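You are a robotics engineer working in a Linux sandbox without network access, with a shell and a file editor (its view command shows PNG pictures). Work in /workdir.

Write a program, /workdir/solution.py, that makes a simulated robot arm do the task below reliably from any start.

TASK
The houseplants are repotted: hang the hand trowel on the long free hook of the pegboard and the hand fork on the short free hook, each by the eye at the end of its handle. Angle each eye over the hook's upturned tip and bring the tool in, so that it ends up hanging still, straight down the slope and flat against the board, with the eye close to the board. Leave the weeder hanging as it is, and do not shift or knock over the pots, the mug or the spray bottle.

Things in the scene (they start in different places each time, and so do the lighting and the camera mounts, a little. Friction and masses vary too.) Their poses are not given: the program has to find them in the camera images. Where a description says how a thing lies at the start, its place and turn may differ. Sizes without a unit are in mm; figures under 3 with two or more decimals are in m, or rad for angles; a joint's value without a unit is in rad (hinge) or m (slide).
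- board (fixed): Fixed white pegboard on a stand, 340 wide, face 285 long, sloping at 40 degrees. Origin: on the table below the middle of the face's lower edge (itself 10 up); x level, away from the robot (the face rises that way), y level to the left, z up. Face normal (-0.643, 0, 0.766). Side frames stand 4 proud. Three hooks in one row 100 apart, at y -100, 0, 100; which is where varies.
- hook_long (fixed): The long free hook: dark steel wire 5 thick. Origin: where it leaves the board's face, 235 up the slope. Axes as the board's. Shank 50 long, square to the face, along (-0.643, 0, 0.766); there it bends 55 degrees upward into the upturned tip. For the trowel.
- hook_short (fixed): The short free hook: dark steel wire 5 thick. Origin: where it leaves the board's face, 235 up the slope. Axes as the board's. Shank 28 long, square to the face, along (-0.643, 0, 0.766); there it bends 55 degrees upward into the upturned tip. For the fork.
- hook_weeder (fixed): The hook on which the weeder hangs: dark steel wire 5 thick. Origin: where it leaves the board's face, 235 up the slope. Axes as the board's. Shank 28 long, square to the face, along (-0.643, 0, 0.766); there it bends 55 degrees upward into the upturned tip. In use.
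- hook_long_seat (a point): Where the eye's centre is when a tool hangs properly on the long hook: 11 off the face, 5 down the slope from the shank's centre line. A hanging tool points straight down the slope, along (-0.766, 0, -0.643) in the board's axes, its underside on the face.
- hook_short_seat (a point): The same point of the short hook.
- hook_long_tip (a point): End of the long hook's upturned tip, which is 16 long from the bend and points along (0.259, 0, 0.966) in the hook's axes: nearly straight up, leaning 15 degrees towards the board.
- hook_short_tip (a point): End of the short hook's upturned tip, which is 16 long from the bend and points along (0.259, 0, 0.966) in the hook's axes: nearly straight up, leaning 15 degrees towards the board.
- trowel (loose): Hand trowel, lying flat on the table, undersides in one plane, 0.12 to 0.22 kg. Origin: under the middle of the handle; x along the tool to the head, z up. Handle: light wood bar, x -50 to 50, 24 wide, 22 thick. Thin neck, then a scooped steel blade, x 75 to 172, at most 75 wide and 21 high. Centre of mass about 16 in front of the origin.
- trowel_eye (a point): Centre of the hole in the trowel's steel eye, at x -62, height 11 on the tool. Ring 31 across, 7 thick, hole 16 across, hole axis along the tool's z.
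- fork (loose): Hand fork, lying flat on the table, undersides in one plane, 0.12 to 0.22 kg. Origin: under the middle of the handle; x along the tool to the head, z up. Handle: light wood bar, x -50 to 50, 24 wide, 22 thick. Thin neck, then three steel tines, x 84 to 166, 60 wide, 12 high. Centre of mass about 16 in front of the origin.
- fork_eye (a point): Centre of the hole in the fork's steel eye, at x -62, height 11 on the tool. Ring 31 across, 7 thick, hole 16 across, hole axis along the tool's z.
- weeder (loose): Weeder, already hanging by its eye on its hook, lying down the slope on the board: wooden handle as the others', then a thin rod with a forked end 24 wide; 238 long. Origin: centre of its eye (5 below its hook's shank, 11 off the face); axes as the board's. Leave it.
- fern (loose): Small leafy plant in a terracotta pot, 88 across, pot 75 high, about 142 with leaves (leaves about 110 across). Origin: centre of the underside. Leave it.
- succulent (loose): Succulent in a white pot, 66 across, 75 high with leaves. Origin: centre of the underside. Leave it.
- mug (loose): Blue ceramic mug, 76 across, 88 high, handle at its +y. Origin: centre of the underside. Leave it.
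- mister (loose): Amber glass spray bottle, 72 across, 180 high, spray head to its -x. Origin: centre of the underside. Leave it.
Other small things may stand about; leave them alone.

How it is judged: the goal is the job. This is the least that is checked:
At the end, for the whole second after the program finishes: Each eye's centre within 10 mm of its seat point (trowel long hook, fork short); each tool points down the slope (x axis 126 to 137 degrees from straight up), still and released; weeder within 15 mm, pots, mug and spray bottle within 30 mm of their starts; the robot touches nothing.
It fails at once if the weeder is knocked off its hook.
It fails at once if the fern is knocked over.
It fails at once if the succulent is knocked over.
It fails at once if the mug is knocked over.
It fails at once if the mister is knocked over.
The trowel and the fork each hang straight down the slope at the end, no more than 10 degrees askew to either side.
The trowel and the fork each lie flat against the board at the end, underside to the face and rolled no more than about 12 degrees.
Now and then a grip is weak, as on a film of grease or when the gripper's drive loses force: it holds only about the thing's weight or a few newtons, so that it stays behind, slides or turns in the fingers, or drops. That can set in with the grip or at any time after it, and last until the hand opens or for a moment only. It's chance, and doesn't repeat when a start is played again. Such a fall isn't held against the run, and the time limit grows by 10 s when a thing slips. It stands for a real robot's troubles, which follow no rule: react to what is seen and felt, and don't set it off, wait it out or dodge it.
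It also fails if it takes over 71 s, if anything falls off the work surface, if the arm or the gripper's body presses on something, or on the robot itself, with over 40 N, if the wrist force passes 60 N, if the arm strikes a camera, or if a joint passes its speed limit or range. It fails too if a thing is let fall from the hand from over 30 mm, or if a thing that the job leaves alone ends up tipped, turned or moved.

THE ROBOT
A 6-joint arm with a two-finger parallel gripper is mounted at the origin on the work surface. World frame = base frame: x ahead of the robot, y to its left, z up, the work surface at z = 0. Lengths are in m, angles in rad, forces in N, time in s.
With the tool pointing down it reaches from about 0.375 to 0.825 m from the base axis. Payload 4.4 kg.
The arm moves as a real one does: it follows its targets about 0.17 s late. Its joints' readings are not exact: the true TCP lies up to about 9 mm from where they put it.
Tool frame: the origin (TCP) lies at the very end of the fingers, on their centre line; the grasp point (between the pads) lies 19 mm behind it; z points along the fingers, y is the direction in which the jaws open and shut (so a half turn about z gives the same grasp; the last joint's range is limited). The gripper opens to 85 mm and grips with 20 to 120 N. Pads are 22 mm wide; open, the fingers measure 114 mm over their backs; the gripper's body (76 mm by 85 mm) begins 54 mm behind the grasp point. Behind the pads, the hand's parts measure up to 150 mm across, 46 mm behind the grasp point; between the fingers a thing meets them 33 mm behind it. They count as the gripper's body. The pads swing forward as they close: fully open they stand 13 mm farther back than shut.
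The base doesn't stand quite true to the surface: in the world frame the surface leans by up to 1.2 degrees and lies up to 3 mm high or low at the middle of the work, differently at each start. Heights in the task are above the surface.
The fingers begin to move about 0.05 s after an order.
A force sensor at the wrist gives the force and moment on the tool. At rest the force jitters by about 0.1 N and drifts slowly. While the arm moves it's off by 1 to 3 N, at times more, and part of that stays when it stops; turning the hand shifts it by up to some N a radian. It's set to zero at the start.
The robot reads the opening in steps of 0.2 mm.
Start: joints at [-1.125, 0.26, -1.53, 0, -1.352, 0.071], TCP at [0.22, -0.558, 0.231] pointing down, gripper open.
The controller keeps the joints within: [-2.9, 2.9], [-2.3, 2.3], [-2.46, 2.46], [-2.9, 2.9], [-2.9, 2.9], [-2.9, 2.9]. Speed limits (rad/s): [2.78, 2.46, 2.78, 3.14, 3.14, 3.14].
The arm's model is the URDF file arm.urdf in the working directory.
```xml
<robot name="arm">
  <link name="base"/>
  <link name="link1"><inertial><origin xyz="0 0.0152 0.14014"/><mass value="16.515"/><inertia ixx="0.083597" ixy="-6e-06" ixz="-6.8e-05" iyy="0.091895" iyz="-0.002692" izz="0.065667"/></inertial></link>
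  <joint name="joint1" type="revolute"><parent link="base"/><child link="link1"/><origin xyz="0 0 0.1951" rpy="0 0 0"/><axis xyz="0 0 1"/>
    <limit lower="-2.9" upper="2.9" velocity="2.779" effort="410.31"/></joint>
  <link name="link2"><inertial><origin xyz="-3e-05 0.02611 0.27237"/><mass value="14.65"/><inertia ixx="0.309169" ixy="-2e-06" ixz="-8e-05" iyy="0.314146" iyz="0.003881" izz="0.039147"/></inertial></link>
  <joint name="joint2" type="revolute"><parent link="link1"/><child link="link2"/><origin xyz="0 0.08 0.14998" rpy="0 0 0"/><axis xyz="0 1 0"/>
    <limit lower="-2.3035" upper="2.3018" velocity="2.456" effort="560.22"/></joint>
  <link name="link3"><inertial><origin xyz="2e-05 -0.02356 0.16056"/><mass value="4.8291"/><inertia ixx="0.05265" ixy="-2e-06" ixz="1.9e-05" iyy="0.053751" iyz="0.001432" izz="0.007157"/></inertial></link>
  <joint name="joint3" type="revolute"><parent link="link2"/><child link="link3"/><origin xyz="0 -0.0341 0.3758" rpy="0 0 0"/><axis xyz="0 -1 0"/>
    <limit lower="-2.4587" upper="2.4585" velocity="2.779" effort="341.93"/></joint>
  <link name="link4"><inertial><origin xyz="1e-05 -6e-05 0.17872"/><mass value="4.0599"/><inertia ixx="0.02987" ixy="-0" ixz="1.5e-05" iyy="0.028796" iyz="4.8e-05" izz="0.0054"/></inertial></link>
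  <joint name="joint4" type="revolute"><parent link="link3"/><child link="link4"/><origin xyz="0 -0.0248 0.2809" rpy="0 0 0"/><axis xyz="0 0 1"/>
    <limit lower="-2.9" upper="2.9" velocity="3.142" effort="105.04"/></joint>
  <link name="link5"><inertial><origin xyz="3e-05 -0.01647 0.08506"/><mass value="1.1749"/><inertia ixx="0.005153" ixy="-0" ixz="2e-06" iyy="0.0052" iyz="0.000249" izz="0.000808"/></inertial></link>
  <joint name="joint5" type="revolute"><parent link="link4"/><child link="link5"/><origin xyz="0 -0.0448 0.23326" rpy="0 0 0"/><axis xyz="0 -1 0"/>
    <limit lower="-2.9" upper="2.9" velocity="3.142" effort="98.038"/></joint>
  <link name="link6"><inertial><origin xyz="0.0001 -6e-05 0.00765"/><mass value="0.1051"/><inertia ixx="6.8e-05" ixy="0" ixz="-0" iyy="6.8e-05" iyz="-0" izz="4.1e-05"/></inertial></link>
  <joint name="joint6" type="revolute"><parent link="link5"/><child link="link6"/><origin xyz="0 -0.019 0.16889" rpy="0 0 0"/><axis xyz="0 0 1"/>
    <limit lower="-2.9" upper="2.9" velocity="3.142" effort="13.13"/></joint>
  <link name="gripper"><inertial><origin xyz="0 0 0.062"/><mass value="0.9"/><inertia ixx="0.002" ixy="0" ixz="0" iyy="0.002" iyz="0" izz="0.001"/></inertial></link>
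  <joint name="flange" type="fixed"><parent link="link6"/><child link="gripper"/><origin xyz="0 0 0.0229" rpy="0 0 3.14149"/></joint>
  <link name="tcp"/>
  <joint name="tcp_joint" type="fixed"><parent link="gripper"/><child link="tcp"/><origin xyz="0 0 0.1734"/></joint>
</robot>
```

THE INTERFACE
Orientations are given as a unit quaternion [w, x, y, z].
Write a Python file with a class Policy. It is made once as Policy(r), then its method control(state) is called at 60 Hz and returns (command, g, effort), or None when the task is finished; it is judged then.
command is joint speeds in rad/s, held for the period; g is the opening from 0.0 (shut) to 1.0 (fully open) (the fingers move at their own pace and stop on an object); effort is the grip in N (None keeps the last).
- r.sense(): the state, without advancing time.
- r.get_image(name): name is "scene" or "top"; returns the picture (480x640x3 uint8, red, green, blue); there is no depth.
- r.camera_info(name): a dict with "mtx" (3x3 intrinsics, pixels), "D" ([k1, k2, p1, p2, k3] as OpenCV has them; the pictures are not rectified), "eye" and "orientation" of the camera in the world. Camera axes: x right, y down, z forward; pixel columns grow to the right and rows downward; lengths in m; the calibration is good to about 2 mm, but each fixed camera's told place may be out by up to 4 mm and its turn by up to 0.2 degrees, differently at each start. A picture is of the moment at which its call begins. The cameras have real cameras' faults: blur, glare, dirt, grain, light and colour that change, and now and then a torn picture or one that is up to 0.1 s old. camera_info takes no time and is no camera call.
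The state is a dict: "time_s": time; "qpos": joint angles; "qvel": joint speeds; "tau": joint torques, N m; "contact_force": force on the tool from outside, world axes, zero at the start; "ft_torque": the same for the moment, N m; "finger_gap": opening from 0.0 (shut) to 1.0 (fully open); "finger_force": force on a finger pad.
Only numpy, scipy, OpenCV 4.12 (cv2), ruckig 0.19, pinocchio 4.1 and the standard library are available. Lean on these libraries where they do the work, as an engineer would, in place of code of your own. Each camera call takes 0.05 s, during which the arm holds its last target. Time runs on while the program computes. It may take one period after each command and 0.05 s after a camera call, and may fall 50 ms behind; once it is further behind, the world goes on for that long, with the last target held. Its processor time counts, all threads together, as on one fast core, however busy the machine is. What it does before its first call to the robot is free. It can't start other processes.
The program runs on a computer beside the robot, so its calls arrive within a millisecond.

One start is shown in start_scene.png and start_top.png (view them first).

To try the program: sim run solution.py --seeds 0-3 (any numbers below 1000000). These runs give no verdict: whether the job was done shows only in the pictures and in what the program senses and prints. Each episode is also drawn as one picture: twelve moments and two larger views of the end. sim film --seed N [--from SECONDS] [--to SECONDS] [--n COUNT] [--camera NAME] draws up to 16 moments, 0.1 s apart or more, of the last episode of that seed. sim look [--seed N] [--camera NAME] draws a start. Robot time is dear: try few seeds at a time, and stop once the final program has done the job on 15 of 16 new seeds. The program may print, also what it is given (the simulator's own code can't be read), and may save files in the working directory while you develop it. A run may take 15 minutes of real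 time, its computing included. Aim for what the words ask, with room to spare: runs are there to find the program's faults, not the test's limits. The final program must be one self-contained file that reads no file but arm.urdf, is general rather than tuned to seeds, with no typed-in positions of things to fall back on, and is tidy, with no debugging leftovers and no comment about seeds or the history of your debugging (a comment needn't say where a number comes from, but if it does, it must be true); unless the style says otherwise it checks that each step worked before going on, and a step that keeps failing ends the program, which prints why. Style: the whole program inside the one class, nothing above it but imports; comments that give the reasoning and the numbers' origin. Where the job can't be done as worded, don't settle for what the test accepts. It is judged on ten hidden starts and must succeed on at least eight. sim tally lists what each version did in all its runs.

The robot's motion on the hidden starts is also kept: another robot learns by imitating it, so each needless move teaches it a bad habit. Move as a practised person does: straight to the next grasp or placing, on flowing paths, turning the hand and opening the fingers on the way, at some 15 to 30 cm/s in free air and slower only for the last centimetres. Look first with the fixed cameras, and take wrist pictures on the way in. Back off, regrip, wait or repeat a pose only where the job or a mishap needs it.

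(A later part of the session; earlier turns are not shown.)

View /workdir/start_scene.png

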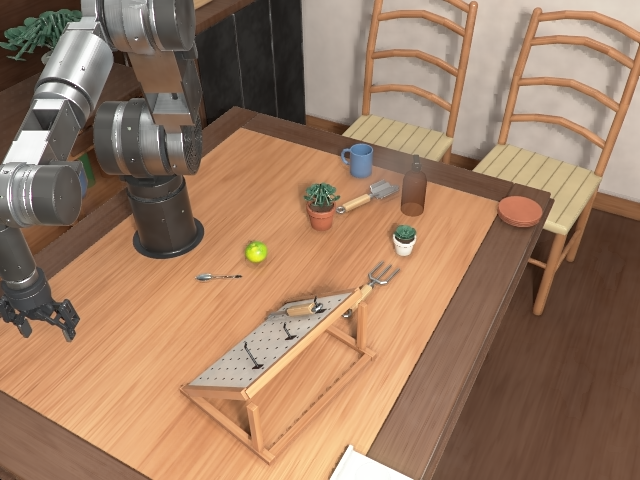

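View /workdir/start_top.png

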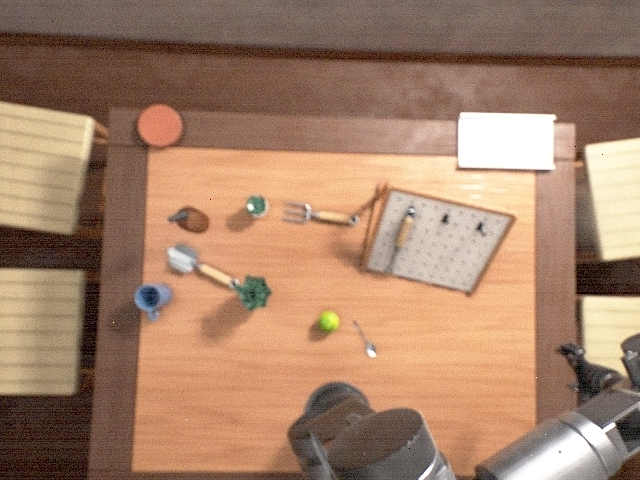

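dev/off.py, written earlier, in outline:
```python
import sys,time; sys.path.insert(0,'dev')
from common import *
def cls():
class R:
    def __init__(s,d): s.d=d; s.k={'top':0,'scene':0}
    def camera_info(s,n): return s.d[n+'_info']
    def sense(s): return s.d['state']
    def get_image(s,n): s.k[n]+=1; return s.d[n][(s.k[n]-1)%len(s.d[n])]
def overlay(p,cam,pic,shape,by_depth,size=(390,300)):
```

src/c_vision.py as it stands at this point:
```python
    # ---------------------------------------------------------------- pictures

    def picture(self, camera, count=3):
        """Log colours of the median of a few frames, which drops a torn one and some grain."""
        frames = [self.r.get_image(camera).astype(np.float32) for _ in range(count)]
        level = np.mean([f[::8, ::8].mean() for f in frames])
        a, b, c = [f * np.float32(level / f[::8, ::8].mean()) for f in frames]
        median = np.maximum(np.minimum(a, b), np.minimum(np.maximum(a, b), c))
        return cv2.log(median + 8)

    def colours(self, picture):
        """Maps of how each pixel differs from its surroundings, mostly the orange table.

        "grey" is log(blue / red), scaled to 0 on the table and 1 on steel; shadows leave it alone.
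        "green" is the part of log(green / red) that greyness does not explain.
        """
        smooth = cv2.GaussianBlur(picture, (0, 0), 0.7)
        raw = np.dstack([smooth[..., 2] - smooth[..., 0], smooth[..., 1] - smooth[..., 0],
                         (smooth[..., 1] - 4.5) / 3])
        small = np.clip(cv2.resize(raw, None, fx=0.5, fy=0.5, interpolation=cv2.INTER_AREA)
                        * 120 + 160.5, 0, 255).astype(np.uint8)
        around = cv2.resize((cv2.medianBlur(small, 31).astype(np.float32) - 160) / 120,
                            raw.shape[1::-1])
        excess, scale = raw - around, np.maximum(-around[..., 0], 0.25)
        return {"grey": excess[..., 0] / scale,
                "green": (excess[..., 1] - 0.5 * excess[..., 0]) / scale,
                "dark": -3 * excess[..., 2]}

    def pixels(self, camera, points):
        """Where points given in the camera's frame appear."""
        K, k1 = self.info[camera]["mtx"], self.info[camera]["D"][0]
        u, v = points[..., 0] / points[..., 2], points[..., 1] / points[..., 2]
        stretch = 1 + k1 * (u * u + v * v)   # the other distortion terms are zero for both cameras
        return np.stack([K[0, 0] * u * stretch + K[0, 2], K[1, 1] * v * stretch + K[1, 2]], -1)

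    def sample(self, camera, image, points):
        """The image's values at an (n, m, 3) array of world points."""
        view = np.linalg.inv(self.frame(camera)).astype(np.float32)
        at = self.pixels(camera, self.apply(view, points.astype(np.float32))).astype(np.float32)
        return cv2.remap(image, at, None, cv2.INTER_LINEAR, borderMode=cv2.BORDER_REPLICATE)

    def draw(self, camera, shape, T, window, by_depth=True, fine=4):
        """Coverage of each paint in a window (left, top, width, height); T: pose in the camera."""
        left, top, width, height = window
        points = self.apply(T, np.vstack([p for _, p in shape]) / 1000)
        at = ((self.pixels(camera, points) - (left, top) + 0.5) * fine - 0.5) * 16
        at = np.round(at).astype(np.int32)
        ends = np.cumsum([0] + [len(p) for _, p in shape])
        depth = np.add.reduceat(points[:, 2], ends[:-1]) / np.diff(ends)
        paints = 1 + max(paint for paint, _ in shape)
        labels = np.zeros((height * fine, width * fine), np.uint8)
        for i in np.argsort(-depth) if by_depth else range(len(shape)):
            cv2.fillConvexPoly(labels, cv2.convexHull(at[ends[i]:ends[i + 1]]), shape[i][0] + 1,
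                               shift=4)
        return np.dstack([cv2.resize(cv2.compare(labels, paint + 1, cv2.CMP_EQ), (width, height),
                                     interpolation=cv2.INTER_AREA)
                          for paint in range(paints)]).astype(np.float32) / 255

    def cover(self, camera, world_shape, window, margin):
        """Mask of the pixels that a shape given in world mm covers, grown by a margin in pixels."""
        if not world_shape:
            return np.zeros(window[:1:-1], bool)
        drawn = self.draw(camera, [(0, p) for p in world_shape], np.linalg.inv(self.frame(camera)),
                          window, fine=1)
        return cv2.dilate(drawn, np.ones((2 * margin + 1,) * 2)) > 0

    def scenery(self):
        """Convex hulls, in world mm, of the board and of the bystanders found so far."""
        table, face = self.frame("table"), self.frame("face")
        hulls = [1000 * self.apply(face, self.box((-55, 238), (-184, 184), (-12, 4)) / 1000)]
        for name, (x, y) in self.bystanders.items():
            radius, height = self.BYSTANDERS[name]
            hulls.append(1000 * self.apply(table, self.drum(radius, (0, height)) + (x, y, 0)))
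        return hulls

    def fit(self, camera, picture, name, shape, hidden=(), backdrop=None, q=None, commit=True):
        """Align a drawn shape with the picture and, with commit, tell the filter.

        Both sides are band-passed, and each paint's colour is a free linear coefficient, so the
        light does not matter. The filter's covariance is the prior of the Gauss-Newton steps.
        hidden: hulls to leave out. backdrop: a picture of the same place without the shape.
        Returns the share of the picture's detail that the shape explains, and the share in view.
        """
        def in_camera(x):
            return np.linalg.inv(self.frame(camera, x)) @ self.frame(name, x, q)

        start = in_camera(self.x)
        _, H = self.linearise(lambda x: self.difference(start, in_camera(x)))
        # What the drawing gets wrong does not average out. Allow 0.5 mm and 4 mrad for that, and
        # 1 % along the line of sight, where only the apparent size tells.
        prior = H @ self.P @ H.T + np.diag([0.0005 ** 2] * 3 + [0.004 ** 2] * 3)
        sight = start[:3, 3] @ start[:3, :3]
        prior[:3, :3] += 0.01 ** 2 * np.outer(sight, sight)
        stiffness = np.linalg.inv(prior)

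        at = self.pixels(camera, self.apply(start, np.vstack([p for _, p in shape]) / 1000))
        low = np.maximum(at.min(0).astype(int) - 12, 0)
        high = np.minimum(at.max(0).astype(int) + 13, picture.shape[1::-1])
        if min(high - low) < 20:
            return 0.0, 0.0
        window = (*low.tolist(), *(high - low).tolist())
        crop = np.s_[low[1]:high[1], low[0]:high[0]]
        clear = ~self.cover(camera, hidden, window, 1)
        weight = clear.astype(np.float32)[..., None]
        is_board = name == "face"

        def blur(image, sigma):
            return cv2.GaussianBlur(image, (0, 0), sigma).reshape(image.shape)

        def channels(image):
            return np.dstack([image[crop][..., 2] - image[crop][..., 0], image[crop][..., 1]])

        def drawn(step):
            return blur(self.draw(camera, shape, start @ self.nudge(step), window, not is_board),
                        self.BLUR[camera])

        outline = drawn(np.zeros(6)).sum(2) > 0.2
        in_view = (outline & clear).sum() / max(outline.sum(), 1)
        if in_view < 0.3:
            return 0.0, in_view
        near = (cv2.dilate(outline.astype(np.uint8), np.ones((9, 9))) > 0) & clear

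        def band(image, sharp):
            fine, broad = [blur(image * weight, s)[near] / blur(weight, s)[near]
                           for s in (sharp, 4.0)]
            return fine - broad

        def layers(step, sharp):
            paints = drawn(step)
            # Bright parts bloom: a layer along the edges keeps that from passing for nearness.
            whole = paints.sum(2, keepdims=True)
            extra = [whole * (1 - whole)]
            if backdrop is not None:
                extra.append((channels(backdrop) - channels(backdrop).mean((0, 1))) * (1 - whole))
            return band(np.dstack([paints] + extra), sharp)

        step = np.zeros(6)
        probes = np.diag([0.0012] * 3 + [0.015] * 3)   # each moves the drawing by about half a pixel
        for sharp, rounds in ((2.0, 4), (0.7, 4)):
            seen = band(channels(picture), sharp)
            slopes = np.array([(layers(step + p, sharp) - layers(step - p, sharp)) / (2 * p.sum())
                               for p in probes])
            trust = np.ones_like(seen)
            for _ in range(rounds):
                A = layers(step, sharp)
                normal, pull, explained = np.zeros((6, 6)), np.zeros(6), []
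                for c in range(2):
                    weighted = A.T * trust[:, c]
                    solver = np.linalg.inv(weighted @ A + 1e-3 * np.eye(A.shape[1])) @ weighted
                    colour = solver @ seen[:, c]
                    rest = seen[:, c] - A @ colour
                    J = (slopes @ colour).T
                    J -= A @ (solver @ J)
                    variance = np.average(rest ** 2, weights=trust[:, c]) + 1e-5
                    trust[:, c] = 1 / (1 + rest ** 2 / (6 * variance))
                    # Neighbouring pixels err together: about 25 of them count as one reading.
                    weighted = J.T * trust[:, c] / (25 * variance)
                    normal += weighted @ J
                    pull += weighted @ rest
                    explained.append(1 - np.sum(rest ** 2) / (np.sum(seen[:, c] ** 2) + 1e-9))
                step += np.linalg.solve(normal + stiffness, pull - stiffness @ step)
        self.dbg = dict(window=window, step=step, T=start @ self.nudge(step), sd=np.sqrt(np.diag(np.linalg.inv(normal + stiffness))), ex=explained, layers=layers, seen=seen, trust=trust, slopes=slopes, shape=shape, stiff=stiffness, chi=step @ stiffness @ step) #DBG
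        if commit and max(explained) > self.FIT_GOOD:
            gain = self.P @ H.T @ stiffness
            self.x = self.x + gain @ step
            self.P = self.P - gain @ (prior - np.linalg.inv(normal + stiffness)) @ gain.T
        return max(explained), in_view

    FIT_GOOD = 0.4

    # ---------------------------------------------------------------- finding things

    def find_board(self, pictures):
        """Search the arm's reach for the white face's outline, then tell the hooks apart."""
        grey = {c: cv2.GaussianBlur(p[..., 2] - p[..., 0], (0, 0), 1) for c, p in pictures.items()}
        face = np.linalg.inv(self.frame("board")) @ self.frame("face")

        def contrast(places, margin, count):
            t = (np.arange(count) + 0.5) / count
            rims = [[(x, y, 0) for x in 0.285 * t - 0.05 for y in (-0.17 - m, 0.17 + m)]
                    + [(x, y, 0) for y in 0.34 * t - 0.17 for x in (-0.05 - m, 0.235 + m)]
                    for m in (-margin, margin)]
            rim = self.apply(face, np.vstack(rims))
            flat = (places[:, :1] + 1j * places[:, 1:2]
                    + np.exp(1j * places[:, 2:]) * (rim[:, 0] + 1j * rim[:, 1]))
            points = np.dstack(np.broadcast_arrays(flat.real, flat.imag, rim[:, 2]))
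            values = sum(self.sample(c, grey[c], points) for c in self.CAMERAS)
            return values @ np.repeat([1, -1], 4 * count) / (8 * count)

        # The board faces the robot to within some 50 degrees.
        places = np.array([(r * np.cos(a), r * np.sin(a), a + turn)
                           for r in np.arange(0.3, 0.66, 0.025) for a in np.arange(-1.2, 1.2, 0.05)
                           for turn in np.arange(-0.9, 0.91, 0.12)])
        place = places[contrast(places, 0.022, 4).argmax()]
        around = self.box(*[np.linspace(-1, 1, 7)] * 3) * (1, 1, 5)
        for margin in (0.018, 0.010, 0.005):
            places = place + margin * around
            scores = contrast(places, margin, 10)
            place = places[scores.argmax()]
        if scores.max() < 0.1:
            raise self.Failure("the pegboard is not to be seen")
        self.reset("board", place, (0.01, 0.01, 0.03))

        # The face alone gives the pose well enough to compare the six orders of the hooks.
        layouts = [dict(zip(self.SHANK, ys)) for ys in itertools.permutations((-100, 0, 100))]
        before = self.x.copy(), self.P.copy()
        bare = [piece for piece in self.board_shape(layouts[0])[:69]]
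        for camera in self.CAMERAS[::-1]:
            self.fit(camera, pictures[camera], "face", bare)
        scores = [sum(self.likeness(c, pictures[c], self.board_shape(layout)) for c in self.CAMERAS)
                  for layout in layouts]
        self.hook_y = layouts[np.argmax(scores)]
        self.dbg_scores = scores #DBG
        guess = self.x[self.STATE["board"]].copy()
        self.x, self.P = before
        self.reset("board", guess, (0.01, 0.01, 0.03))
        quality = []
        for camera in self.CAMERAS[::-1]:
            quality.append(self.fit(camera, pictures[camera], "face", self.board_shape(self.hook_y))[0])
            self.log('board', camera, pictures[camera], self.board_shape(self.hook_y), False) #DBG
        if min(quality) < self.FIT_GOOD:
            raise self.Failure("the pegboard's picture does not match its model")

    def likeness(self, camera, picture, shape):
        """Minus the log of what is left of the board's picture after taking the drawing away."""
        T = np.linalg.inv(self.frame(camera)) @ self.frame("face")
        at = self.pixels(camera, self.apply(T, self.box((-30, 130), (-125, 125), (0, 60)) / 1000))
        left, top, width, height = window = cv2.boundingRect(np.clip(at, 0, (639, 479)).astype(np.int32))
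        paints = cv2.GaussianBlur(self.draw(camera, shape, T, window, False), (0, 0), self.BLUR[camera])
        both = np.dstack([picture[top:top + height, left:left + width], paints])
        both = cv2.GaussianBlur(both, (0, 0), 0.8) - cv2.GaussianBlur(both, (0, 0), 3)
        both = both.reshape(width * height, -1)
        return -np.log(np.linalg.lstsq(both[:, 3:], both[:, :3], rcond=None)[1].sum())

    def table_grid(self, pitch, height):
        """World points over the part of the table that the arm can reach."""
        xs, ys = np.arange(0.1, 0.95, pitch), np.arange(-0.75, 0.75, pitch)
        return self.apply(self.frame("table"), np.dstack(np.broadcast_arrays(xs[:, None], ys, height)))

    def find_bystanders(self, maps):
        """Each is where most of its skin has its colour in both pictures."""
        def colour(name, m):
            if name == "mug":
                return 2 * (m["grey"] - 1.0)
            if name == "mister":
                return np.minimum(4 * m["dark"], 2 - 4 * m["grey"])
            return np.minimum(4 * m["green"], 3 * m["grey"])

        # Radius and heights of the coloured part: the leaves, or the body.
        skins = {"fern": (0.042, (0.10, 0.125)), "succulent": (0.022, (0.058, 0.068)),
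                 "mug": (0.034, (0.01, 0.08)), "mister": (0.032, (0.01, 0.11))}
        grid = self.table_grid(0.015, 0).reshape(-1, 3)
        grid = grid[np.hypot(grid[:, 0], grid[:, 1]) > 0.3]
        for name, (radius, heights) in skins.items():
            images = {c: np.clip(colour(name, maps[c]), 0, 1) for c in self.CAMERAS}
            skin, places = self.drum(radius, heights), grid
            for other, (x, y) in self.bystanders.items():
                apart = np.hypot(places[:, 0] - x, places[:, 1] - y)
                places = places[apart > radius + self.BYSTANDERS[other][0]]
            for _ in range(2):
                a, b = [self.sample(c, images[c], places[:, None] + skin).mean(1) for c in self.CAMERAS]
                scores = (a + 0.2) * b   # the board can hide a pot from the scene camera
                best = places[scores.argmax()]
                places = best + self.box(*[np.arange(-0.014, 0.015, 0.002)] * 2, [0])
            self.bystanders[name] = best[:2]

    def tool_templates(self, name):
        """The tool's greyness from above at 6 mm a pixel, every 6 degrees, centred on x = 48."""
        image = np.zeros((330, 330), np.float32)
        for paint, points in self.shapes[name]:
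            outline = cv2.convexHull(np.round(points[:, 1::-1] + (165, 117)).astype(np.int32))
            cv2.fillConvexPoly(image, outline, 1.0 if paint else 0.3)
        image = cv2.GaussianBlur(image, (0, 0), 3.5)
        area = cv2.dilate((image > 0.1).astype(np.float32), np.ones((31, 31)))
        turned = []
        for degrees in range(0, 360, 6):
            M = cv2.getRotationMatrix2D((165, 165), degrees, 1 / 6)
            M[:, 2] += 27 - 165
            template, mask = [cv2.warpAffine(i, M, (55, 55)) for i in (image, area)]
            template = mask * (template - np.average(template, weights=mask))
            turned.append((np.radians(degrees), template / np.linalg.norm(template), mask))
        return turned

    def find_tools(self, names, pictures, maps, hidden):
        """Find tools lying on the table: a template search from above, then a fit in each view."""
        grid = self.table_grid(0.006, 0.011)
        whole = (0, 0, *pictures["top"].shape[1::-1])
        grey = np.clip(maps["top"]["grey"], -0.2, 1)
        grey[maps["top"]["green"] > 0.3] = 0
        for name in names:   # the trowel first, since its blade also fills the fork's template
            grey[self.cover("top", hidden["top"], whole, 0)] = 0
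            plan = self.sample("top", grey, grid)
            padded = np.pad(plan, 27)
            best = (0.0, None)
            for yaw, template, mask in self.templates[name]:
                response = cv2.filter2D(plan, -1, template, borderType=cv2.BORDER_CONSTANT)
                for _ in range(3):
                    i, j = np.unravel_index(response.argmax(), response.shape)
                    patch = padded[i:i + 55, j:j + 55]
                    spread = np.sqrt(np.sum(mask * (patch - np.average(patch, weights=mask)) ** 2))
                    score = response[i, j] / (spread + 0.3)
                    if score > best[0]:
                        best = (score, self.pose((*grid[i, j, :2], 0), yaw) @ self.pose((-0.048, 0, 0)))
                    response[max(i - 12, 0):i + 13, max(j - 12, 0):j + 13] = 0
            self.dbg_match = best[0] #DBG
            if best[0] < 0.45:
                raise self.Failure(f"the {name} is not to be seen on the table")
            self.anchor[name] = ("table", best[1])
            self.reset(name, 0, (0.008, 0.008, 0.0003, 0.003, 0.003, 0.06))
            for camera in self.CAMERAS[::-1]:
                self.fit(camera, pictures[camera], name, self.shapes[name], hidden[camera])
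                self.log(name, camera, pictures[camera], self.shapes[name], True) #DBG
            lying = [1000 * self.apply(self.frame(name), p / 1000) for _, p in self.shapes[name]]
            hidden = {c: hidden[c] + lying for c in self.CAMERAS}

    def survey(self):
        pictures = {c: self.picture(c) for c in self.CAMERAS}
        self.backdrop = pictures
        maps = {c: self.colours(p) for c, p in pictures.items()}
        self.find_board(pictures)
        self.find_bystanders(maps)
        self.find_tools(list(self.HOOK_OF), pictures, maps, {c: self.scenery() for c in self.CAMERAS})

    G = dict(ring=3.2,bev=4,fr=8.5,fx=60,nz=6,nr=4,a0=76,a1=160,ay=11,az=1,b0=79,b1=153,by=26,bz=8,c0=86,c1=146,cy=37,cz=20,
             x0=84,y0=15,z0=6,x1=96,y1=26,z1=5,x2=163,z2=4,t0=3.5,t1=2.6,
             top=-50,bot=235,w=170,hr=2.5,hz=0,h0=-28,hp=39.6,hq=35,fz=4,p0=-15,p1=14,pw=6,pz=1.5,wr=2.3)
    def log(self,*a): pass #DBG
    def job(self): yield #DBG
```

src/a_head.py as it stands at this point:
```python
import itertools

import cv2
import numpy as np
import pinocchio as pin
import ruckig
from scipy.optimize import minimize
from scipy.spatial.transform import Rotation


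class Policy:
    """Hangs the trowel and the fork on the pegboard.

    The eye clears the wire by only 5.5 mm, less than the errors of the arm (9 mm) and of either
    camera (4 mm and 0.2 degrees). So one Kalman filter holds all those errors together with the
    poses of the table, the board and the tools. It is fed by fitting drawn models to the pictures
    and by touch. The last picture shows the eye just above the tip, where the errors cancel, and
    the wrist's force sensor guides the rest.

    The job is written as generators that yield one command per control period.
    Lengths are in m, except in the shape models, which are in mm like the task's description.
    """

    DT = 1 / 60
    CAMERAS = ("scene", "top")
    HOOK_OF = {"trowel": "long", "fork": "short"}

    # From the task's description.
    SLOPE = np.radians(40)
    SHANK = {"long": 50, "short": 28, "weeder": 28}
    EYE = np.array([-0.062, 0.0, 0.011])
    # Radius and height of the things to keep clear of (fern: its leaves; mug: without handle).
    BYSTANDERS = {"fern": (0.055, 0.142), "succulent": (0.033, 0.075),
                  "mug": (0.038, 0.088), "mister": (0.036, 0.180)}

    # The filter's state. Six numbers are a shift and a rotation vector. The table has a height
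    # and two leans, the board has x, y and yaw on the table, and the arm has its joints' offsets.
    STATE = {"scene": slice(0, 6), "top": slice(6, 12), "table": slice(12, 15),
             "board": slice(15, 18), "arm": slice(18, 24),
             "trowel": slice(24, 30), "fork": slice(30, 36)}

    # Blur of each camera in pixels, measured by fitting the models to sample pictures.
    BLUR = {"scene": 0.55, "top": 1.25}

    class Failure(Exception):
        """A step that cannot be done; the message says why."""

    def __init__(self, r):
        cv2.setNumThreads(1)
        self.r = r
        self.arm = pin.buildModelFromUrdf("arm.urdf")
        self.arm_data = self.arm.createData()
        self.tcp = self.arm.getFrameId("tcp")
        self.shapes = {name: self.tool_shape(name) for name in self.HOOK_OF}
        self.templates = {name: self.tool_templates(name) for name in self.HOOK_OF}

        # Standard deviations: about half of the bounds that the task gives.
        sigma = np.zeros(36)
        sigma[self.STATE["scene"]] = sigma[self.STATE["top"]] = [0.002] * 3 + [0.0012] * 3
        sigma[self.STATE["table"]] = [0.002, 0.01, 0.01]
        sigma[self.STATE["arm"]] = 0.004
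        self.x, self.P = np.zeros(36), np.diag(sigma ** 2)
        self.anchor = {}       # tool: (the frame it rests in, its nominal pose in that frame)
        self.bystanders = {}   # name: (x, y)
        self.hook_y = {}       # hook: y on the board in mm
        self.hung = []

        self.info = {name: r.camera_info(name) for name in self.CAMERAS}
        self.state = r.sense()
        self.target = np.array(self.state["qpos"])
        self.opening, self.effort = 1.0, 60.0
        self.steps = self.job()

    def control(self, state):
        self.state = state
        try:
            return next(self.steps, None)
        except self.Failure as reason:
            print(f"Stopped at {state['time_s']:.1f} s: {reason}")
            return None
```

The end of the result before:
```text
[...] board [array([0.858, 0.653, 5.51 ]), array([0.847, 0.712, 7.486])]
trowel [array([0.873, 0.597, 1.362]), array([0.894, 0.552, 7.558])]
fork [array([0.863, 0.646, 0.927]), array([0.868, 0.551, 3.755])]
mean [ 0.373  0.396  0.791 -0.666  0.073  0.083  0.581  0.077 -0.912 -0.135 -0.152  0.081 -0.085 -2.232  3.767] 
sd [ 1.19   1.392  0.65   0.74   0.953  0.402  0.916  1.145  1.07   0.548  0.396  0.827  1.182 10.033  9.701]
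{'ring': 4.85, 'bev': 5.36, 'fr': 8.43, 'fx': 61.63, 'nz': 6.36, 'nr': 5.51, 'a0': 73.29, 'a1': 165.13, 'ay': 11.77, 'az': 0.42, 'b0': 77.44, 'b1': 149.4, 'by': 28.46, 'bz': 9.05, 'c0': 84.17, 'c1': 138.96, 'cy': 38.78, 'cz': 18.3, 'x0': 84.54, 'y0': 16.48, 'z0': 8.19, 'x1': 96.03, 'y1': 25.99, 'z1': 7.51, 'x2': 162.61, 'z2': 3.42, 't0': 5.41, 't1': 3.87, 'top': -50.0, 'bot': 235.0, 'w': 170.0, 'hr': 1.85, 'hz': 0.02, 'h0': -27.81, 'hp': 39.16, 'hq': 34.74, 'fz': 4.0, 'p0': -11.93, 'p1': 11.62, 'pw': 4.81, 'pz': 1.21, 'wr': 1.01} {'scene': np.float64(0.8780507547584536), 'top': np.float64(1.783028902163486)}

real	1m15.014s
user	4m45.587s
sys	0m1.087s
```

```bash
cd /workdir; cat > dev/chan.py <<'E'
from off import *
from multiprocessing import Pool
P=cls()
P.G.update({'ring': 3.5, 'bev': 5, 'fr': 8.4, 'fx': 61, 'nz': 6.4, 'nr': 4.5, 'a0': 75, 'a1': 163, 'ay': 12, 'az': 1, 'b0': 78, 'b1': 150, 'by': 27.5, 'bz': 9, 'c0': 85, 'c1': 141, 'cy': 37.5, 'cz': 19, 'x0': 84.3, 'y0': 16, 'z0': 8, 'x1': 96, 'y1': 26, 'z1': 7.4, 'x2': 163, 'z2': 3.4, 't0': 4, 't1': 3, 'hr': 2,'p0':-13,'p1':13,'pw':5.5})
def one(i):
    p=P(R(load(i)));out=[]
    def log(name,cam,pic,shape,bd):
        d=p.dbg;p.dbg=None
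        if d is None or max(d['ex'])<.6: return
        B0=P.BLUR[cam];res=[]
        for f in(.6,1,1.4,1.8,2.2):
            P.BLUR[cam]=B0*f;A=d['layers'](d['step'],.7);res.append(np.log(np.linalg.lstsq(A,d['seen'],rcond=1e-5)[0].T.__matmul__(A.T).T.__sub__(d['seen']).var(0)))
        P.BLUR[cam]=B0;A=d['layers'](d['step'],.7);sh=[]
        Rc=d['T'][:3,:3];f=p.info[cam]['mtx'][0,0]/d['T'][2,3]
        for c in range(2):
            w=d['trust'][:,c];W=A.T*w;sol=np.linalg.inv(W@A+1e-3*np.eye(A.shape[1]))@W;col=sol@d['seen'][:,c];r=d['seen'][:,c]-A@col
            J=(d['slopes'][:3]@col).T@Rc.T[:,:2];J-=A@(sol@J);sh+=list(np.linalg.solve(J.T*w@J,J.T*w@r)*f)
        out.append((name,cam,np.array(res).T,sh))
    p.log=log;p.survey();return out
with Pool(4) as pool: o=sum(pool.map(one,range(24)),[])
for n in('board','trowel','fork'):
    for c in('top','scene'):
        v=[x for x in o if x[:2]==(n,c)];m=np.mean([x[2] for x in v],0);print(n,c,m-m.min(1,keepdims=True),'shift grey,lum',np.mean([x[3] for x in v],0),np.std([x[3] for x in v],0))
E
export OMP_NUM_THREADS=1 OPENBLAS_NUM_THREADS=1; time python3 dev/chan.py
```

```text
board top [[0.391 0.107 0.    0.116 0.328]
 [0.075 0.    0.023 0.116 0.232]] shift grey,lum [-0.046  0.065  0.109 -0.158] [0.061 0.039 0.113 0.112]
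board scene [[0.243 0.123 0.041 0.    0.003]
 [0.    0.005 0.052 0.122 0.209]] shift grey,lum [-0.044  0.013  0.047  0.062] [0.103 0.069 0.08  0.103]
trowel top [[0.495 0.186 0.    0.065 0.275]
 [0.009 0.    0.067 0.151 0.226]] shift grey,lum [ 0.    -0.008 -0.016 -0.001] [0.033 0.024 0.11  0.093]
trowel scene [[0.395 0.224 0.091 0.011 0.   ]
 [0.037 0.    0.002 0.015 0.034]] shift grey,lum [ 0.024 -0.017 -0.025 -0.015] [0.047 0.037 0.15  0.24 ]
fork top [[0.676 0.306 0.    0.037 0.354]
 [0.02  0.    0.126 0.288 0.423]] shift grey,lum [ 0.001 -0.003 -0.018  0.002] [0.043 0.037 0.11  0.104]
fork scene [[0.501 0.315 0.141 0.021 0.   ]
 [0.067 0.    0.013 0.05  0.101]] shift grey,lum [ 0.014 -0.016 -0.078 -0.051] [0.057 0.068 0.15  0.151]

real	0m9.178s
user	0m33.813s
sys	0m0.465s
```

```bash
cd /workdir; python3 - <<'E'
import re
s=open('src/c_vision.py').read()
s=s.replace("""            return np.dstack([image[crop][..., 2] - image[crop][..., 0], image[crop][..., 1]])
""","""            # Colour is more blurred than brightness; one more pixel of blur evens that out.
            return np.dstack([image[crop][..., 2] - image[crop][..., 0], blur(image[crop][..., 1], 1.0)])
""").replace("((2.0, 4), (0.7, 4))","((2.0, 4), (0.4, 4))")
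s=re.sub(r"    G = dict\(.*?\)\n","    G = dict(ring=3.5,bev=5,fr=8.4,fx=61,nz=6.4,nr=4.5,a0=75,a1=163,ay=12,az=1,b0=78,b1=150,by=27.5,bz=9,c0=85,c1=141,cy=37.5,cz=19,x0=84.3,y0=16,z0=8,x1=96,y1=26,z1=7.4,x2=163,z2=3.4,t0=4,t1=3,top=-50,bot=235,w=170,hr=2,hz=0,h0=-28.4,hp=39.5,hq=35,fz=4,p0=-13,p1=13,pw=5.5,pz=1.5,wr=2.3)\n",s,flags=re.S)
open('src/c_vision.py','w').write(s)
s=open('src/a_head.py').read().replace('"scene": 0.55, "top": 1.25','"scene": 1.1, "top": 1.7');open('src/a_head.py','w').write(s)
s=open('dev/cal.py').read().replace(",.7)",",.4)");open('dev/cal.py','w').write(s)
E
export OMP_NUM_THREADS=1 OPENBLAS_NUM_THREADS=1; time python3 dev/cal.py 6 wr | sed -n '1,6p;25,40p'
```

```text
fail 2
fail 19
fail 2
fail 2
fail 2
fail 16
sd [ 1.06   1.34   0.618  0.694  0.925  0.334  0.942  1.     1.058  0.567  0.416  0.776  1.175 11.575  9.757]
{'ring': 4.3, 'bev': 5.71, 'fr': 8.35, 'fx': 61.3, 'nz': 6.19, 'nr': 5.22, 'a0': 73.1, 'a1': 165.89, 'ay': 10.64, 'az': -0.11, 'b0': 77.04, 'b1': 148.74, 'by': 28.47, 'bz': 9.06, 'c0': 84.32, 'c1': 138.83, 'cy': 38.58, 'cz': 18.12, 'x0': 84.38, 'y0': 16.67, 'z0': 8.08, 'x1': 95.7, 'y1': 25.96, 'z1': 7.43, 'x2': 162.8, 'z2': 3.07, 't0': 5.08, 't1': 3.61, 'top': -49.91, 'bot': 236.95, 'w': 171.86, 'hr': 2.49, 'hz': 0.06, 'h0': -27.23, 'hp': 39.34, 'hq': 34.88, 'fz': 3.88, 'p0': -12.55, 'p1': 12.47, 'pw': 5.85, 'pz': 2.31, 'wr': 2.3} {'scene': np.float64(1.0483421179501982), 'top': np.float64(1.8612005892864927)}
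board [array([0.832, 0.67 , 4.326]), array([0.811, 0.729, 5.25 ])]
trowel [array([0.837, 0.644, 1.472]), array([0.852, 0.609, 5.422])]
fork [array([0.822, 0.684, 0.916]), array([0.812, 0.588, 3.881])]
mean [ 0.367  0.385  0.408 -0.295 -0.033  0.013  0.303  0.251 -0.333  0.018  0.049  0.183  0.247  1.18   4.304] 
sd [ 1.07   1.262  0.619  0.664  0.966  0.396  0.959  1.016  0.731  0.585  0.358  0.812  1.146 10.072  9.86 ]
{'ring': 4.33, 'bev': 5.63, 'fr': 8.4, 'fx': 61.27, 'nz': 6.08, 'nr': 5.25, 'a0': 72.81, 'a1': 166.99, 'ay': 9.9, 'az': -0.79, 'b0': 77.12, 'b1': 148.38, 'by': 28.79, 'bz': 9.04, 'c0': 84.17, 'c1': 138.85, 'cy': 38.65, 'cz': 17.88, 'x0': 84.43, 'y0': 16.75, 'z0': 7.95, 'x1': 95.72, 'y1': 25.97, 'z1': 7.38, 'x2': 162.73, 'z2': 2.98, 't0': 5.14, 't1': 3.68, 'top': -50.07, 'bot': 237.32, 'w': 172.53, 'hr': 2.47, 'hz': 0.19, 'h0': -27.15, 'hp': 39.27, 'hq': 34.89, 'fz': 4.33, 'p0': -12.37, 'p1': 12.45, 'pw': 5.77, 'pz': 2.45, 'wr': 2.3} {'scene': np.float64(1.0679532050116907), 'top': np.float64(1.8933332299329517)}
board [array([0.838, 0.686, 5.175]), array([0.8  , 0.707, 5.334])]
trowel [array([0.84 , 0.637, 1.184]), array([0.849, 0.605, 4.836])]
fork [array([0.825, 0.678, 1.077]), array([0.797, 0.593, 3.031])]
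mean [ 0.331  0.428  0.296 -0.101 -0.137 -0.055  0.186  0.296 -0.019  0.104  0.199  0.28   0.522  1.264  4.832] 
sd [1.004 1.202 0.576 0.716 0.934 0.355 0.929 0.871 0.919 0.549 0.383 0.748 0.962 9.558 9.847]
{'ring': 4.28, 'bev': 5.57, 'fr': 8.38, 'fx': 61.33, 'nz': 5.84, 'nr': 5.21, 'a0': 72.58, 'a1': 168.33, 'ay': 8.65, 'az': -1.38, 'b0': 76.92, 'b1': 148.02, 'by': 28.9, 'bz': 8.73, 'c0': 84.06, 'c1': 138.97, 'cy': 38.72, 'cz': 17.58, 'x0': 84.45, 'y0': 16.62, 'z0': 7.96, 'x1': 95.54, 'y1': 25.97, 'z1': 7.28, 'x2': 162.94, 'z2': 2.83, 't0': 5.13, 't1': 3.7, 'top': -50.02, 'bot': 237.85, 'w': 172.96, 'hr': 2.32, 'hz': 0.26, 'h0': -26.85, 'hp': 39.2, 'hq': 34.83, 'fz': 4.47, 'p0': -11.95, 'p1': 12.81, 'pw': 5.71, 'pz': 2.56, 'wr': 2.3} {'scene': np.float64(1.0893862117639117), 'top': np.float64(1.943106169235623)}
board [array([0.834, 0.671, 4.999]), array([0.799, 0.704, 6.608])]
trowel [array([0.838, 0.646, 1.183]), array([0.853, 0.611, 4.391])]

real	1m17.084s
user	4m48.263s
sys	0m0.983s
```

```bash
cd /workdir; python3 - <<'E'
import re
s=open('src/c_vision.py').read()
s=re.sub(r"    G = dict\(.*?\)\n","    G = dict(ring=4,bev=5,fr=8.4,fx=61,nz=6,nr=5,a0=74,a1=165,ay=11,az=0.5,b0=77,b1=149,by=28,bz=9,c0=84,c1=139,cy=38,cz=18,x0=84.4,y0=16.5,z0=8,x1=96,y1=26,z1=7.5,x2=163,z2=3,t0=4.7,t1=3.5,top=-50,bot=236,w=171,hr=2.5,hz=0,h0=-27.5,hp=39.4,hq=35,fz=4,p0=-12.5,p1=12.5,pw=6,pz=2,wr=2.3)\n",s,flags=re.S)
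a=s.index("        step = np.zeros(6)\n");b=s.index("            seen = band(channels(picture), sharp)")
s=s[:a]+'''        # The prior can be several pixels out, so first slide the drawing over the picture.
        def detail(image):
            return (blur(image, 0.8) - blur(image, 4.0)) * weight

        changed = detail(channels(picture) - (0 if backdrop is None else channels(backdrop)))
        paints = detail(drawn(np.zeros(6)))[REACH:-REACH, REACH:-REACH]
        gram = np.tensordot(paints, paints, ((0, 1), (0, 1))) + 1e-3 * np.eye(paints.shape[2])
        gain = 0
        for c in range(2):
            match = np.dstack([cv2.matchTemplate(changed[..., c], paints[..., p], cv2.TM_CCORR)
                               for p in range(paints.shape[2])])
            gain += np.sum(match @ np.linalg.inv(gram) * match, 2) / np.sum(changed[..., c][near] ** 2)
        to_pixels = self.info[camera]["mtx"][0, 0] / start[2, 3] * np.c_[
            (np.c_[np.eye(2), -start[:2, 3] / start[2, 3]]) @ start[:3, :3], np.zeros((2, 3))]
        spread = np.linalg.inv(to_pixels @ prior @ to_pixels.T)
        shifts = np.dstack(np.meshgrid(*[np.arange(-REACH, REACH + 1)] * 2))
        gain[np.sum(shifts @ spread * shifts, 2) > 5 ** 2] = 0
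        shift = shifts.reshape(-1, 2)[gain.argmax()]
        step = np.zeros(6)
        step[:3] = np.linalg.pinv(to_pixels[:, :3]) @ shift

        probes = np.diag([0.0012] * 3 + [0.015] * 3)   # each moves the drawing by about half a pixel
        for sharp, rounds in ((1.5, 4), (0.4, 4)):
'''+s[b:]
s=s.replace("astype(int) - 12, 0)","astype(int) - REACH - 5, 0)").replace("astype(int) + 13,","astype(int) + REACH + 6,").replace("if min(high - low) < 20","if min(high - low) < 3 * REACH")
s=s.replace("        start = in_camera(self.x)\n","        REACH = 10   # pixels\n        start = in_camera(self.x)\n")
s=s.replace("    def job(self): yield #DBG\n","")
s=s.replace("self.BLUR[camera])\n        both","self.BLUR[camera] / 2)\n        both")
open('src/c_vision.py','w').write(s)
s=open('src/a_head.py').read().replace('"top": 1.7','"top": 1.8');open('src/a_head.py','w').write(s)
E
cat > src/d_motion.py <<'E'
    # ---------------------------------------------------------------- motion

    def solve(self, hand, q, rounds=12):
        """Joint readings, nearest to q, at which the true hand has the given pose."""
        goal = pin.SE3(hand)
        for _ in range(rounds):
            true = q + self.x[self.STATE["arm"]]
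            J = pin.computeFrameJacobian(self.arm, self.arm_data, true, self.tcp)
            pin.framesForwardKinematics(self.arm, self.arm_data, true)
            miss = pin.log6(self.arm_data.oMf[self.tcp].actInv(goal)).vector
            if np.abs(miss).max() < 1e-6:
                break
            change = np.linalg.solve(J.T @ J + 1e-5 * np.eye(6), J.T @ miss)
            q = q + change / max(1.0, np.abs(change).max() / 0.5)
        return q

    def command(self, q):
        """One period's command towards the joint target q, within 80 % of the speed limits."""
        speed = (np.clip(q, -self.JOINT_RANGE, self.JOINT_RANGE) - self.target) / self.DT
        speed /= max(1.0, np.max(np.abs(speed) / (0.8 * self.arm.velocityLimit)))
        self.target = self.target + speed * self.DT
        return speed, self.opening, self.effort

    JOINT_RANGE = np.array([2.88, 2.28, 2.44, 2.88, 2.88, 2.88])

    def wait(self, seconds):
        for _ in range(round(seconds / self.DT)):
            yield self.command(self.target)

    def profile(self, duration_at_speed, ramp):
        """Share of a move done in each period, for a jerk-limited start and stop."""
        problem, path = ruckig.InputParameter(1), ruckig.Trajectory(1)
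        speed = 1 / max(duration_at_speed, 1e-3)
        problem.target_position = [1.0]
        problem.max_velocity, problem.max_acceleration = [speed], [2 * speed / ramp]
        problem.max_jerk = [4 * speed / ramp ** 2]
        ruckig.Ruckig(1).calculate(problem, path)
        times = np.linspace(0, path.duration, int(path.duration / self.DT) + 2)[1:]
        return np.array([path.at_time(t)[0][0] for t in times])

E
cat > src/z_exp.py <<'E'
    def line(self, T, speed=0.25, stop=None):
        A=self.frame('hand',q=self.target);d=self.difference(A,T)
        for s in self.profile(max(np.linalg.norm(d[:3])/speed,np.linalg.norm(d[3:])/1.2),.4):
            if stop and stop(): return True
            yield self.command(self.solve(A@self.nudge(s*d),self.target))
    def jmove(self,q):
        a=self.target.copy()
        for s in self.profile(np.abs(q-a).max()/1.,.5): yield self.command(a+s*(q-a))
    def job(self):
        import pickle,os
        L=[];pics=[];tag=['']
        g=self.exp(pics,tag)
        for c in g:
            L.append(dict(self.state,target=self.target.copy(),tag=tag[0],hand=self.frame('hand'),thand=self.frame('hand',q=self.target)));yield c
        pickle.dump(dict(L=L,pics=pics,x=self.x,P=self.P,anchor=self.anchor,info=self.info,hook_y=self.hook_y,backdrop=self.backdrop,by=self.bystanders),open('data/exp_%d.pkl'%(self.info['top']['eye'][0]*1e4),'wb'))
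    def exp(self,pics,tag):
        self.survey();yield self.command(self.target);print(self.state['time_s'],self.info['top']['eye'])
        name='trowel';F=self.pose(roll=np.pi);up=lambda z:self.pose((0,0,z))
        yield from self.line(up(.05)@self.frame('hand'))
        G=self.pose((.016,0,0))@F
        for flip in(0,np.pi):
            grip=G@self.pose(yaw=flip)
            H=self.frame('face')@self.pose((0,0,.1))@grip
            qh=self.solve(H,np.array([-.4,.1,-1.7,0,-1,0]),40)
            if abs(qh[5])<1.5:break
        T=self.frame(name)@grip
        q=self.solve(up(.26)@T,np.array([np.arctan2(T[1,3],T[0,3]),.1,-1.7,0,-1.3,0]),60);print(q,qh)
        self.opening=54/85;tag[0]='go'
        yield from self.jmove(q)
        yield from self.line(up(.02)@T);yield from self.wait(.3)
        f0=self.state['contact_force'][2];tag[0]='touch'
        yield from self.line(up(-.02)@T,.015,lambda:self.state['contact_force'][2]-f0>5)
        print('touch z',(np.linalg.inv(self.frame('table'))@self.frame('hand'))[2,3]+.004)
        zt=self.frame('hand');tag[0]='held'
        yield from self.wait(.5);tag[0]='rise'
        yield from self.line(up(.006)@zt,.05);yield from self.wait(.2)
        self.opening=0;tag[0]='close';yield from self.wait(.8)
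        T=self.frame('hand');Tt=np.linalg.inv(T)@self.frame(name);tag[0]='lift'
        yield from self.line(up(.26)@T);yield from self.wait(.4)
        tip=self.apply(self.frame('face'),self.hook_line('long',self.hook_y['long'])[2]/1000)
        yaw=self.x[17]+np.pi
        for k,p in enumerate((0.17,.45,.7)):
            H=self.pose(tip+(0,0,.025),yaw,p)@self.pose(-self.EYE)@grip;tag[0]='hover%d'%k
            if k==0: yield from self.jmove(self.solve(up(.02)@H,qh,40))
            yield from self.line(H);yield from self.wait(.4)
            pics.append(dict(q=self.state['qpos'],grip=grip,**{c:self.picture(c) for c in self.CAMERAS}))
E
cat src/[a-z]_*.py > dev/exp.py; export OMP_NUM_THREADS=1 OPENBLAS_NUM_THREADS=1; python3 dev/off.py "range(24)" | grep -E "FAIL|board scene" | cut -c1-130; sim run dev/exp.py --seeds 0,3; ls data | grep exp
```

```text
    board scene ex [0.77  0.686] chi 4.2 step [-15.301  17.047   1.292  -0.896 -15.703   5.422] sd [2.105 1.706 0.816 1.081 1.279 
FAIL the pegboard's picture does not match its model
    board scene ex [0.879 0.776] chi 8.5 step [ 10.912  -0.511  -2.512 -10.415 -12.572  -2.429] sd [1.018 0.279 0.252 0.737 1.146 
    board scene ex [0.767 0.68 ] chi 8.0 step [-3.247  4.676  8.728  1.542 -8.877 -1.467] sd [1.205 0.247 0.311 0.93  1.344 1.885]
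    board scene ex [0.859 0.763] chi 1.5 step [ 6.923 -1.273 -2.447 -1.223  5.618  1.426] sd [1.099 0.414 0.241 0.78  1.127 1.854]
    board scene ex [0.669 0.549] chi 15.9 step [-2.449  6.368  4.024 -1.756 19.518  0.938] sd [1.931 0.205 0.362 1.623 2.044 3.682
    board scene ex [0.799 0.575] chi 2.4 step [ 0.168  0.735  4.542  2.18  -4.353 -2.376] sd [1.859 0.232 0.253 1.151 1.788 2.905]
    board scene ex [0.725 0.472] chi 2.1 step [-13.127   1.444   3.565  -1.314  -3.921   2.635] sd [2.894 0.796 0.557 1.422 1.828 
    board scene ex [0.76  0.832] chi 20.4 step [ -0.927   3.091  -5.502  11.657 -21.549   4.145] sd [1.218 0.473 0.318 0.911 1.25 
    board scene ex [0.862 0.87 ] chi 3.2 step [-1.486  0.279 -4.187  2.478  5.046  4.972] sd [0.661 0.48  0.298 0.686 0.833 1.334]
    board scene ex [0.656 0.636] chi 4.8 step [3.874 2.663 6.287 1.272 0.432 2.878] sd [1.904 0.832 0.5   1.217 1.668 2.739] 
    board scene ex [0.829 0.792] chi 3.4 step [ 0.075 -3.172 -1.947 -7.584 -4.59  -3.909] sd [1.116 0.254 0.283 0.802 1.005 1.872]
    board scene ex [0.775 0.66 ] chi 6.0 step [  3.015   5.634  -3.36  -11.181  -2.077  -4.162] sd [1.295 0.175 0.259 0.944 1.08  
    board scene ex [0.796 0.746] chi 6.3 step [-8.864  9.724 -0.04  -2.375  5.915 10.214] sd [1.84  1.202 0.667 1.179 1.372 2.278]
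    board scene ex [0.824 0.802] chi 6.2 step [ 2.4    6.884  0.314  1.348 -9.244  2.951] sd [1.097 0.465 0.306 0.814 1.101 1.974]
    board scene ex [0.821 0.776] chi 0.8 step [-3.909  1.108  1.581 -3.493 -2.187  2.046] sd [1.777 0.76  0.435 1.025 1.472 2.556]
    board scene ex [0.867 0.871] chi 7.3 step [ -1.119   3.33   -6.657   1.899 -10.705  -4.235] sd [1.133 0.346 0.261 0.706 1.034 
    board scene ex [0.763 0.755] chi 6.4 step [  0.503   1.263  -5.89   -1.198  -9.009 -10.948] sd [1.403 0.144 0.253 0.978 1.634 
    board scene ex [0.864 0.848] chi 6.9 step [-6.261 -4.719 -2.219  0.921 -8.654  1.557] sd [0.827 0.31  0.178 0.779 1.144 1.674]
    board scene ex [0.866 0.794] chi 7.2 step [-8.718 13.62  -0.929 -7.285 -0.361 -1.962] sd [0.616 0.623 0.408 0.647 0.791 1.068]
    board scene ex [0.659 0.478] chi 9.9 step [ 3.012 11.033  1.718 -4.085  2.011  1.047] sd [1.387 0.294 0.285 1.625 2.459 3.598]
    board scene ex [0.824 0.806] chi 2.5 step [-2.019 -0.553 -2.523 -6.916 -4.325 -2.443] sd [0.995 0.308 0.182 0.823 1.335 2.226]
    board scene ex [0.8   0.751] chi 7.1 step [ -1.489   4.588   4.418   6.001 -11.711   1.99 ] sd [1.134 0.166 0.233 0.939 1.435 
    board scene ex [0.832 0.738] chi 3.4 step [-8.049  3.049  1.993 -1.761 -8.997  3.862] sd [1.155 0.386 0.242 0.83  1.054 1.981]
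    board scene ex [0.808 0.661] chi 6.6 step [-8.479  0.792  6.836  3.442  0.24  12.279] sd [1.146 0.53  0.322 0.889 1.165 1.734]
seed 0: stopped at 9.54 s: the force at the wrist passed 60 N (9.54 s, 1.57 s of it while the program computed)
  peaks (forces smoothed over 0.04 s; joint_speed as a share of its limit): {'wrist_N': 61.34, 'joint_speed': 0.32}
  printed:
    1.8917 [0.43349446 0.05574393 1.28290391]
    [ 0.79275071  0.2235122  -1.49901862  0.01032426 -1.41522943  2.25427571] [-0.48682447 -0.19838877 -2.18987412 -0.06878064 -0.46440545  0.11313594]
    touch z -0.008207346813971606
seed 3: stopped at 9.24 s: the force at the wrist passed 60 N (9.24 s, 1.57 s of it while the program computed)
  peaks (forces smoothed over 0.04 s; joint_speed as a share of its limit): {'wrist_N': 63.77, 'joint_speed': 0.36}
  printed:
    1.8917 [0.41504092 0.07331629 1.30358139]
    [ 0.83289942 -0.11890399 -1.87591575 -0.00713665 -1.36956483 -1.24120846] [-0.36637846 -0.38225233 -2.33597098 -0.00658982 -0.4776329   0.02673876]
    touch z -0.007728941271607519
seed 0 drawn, picture: /workdir/pics/film_26_0.png
seed 3 drawn, picture: /workdir/pics/film_26_3.png
2 run
```

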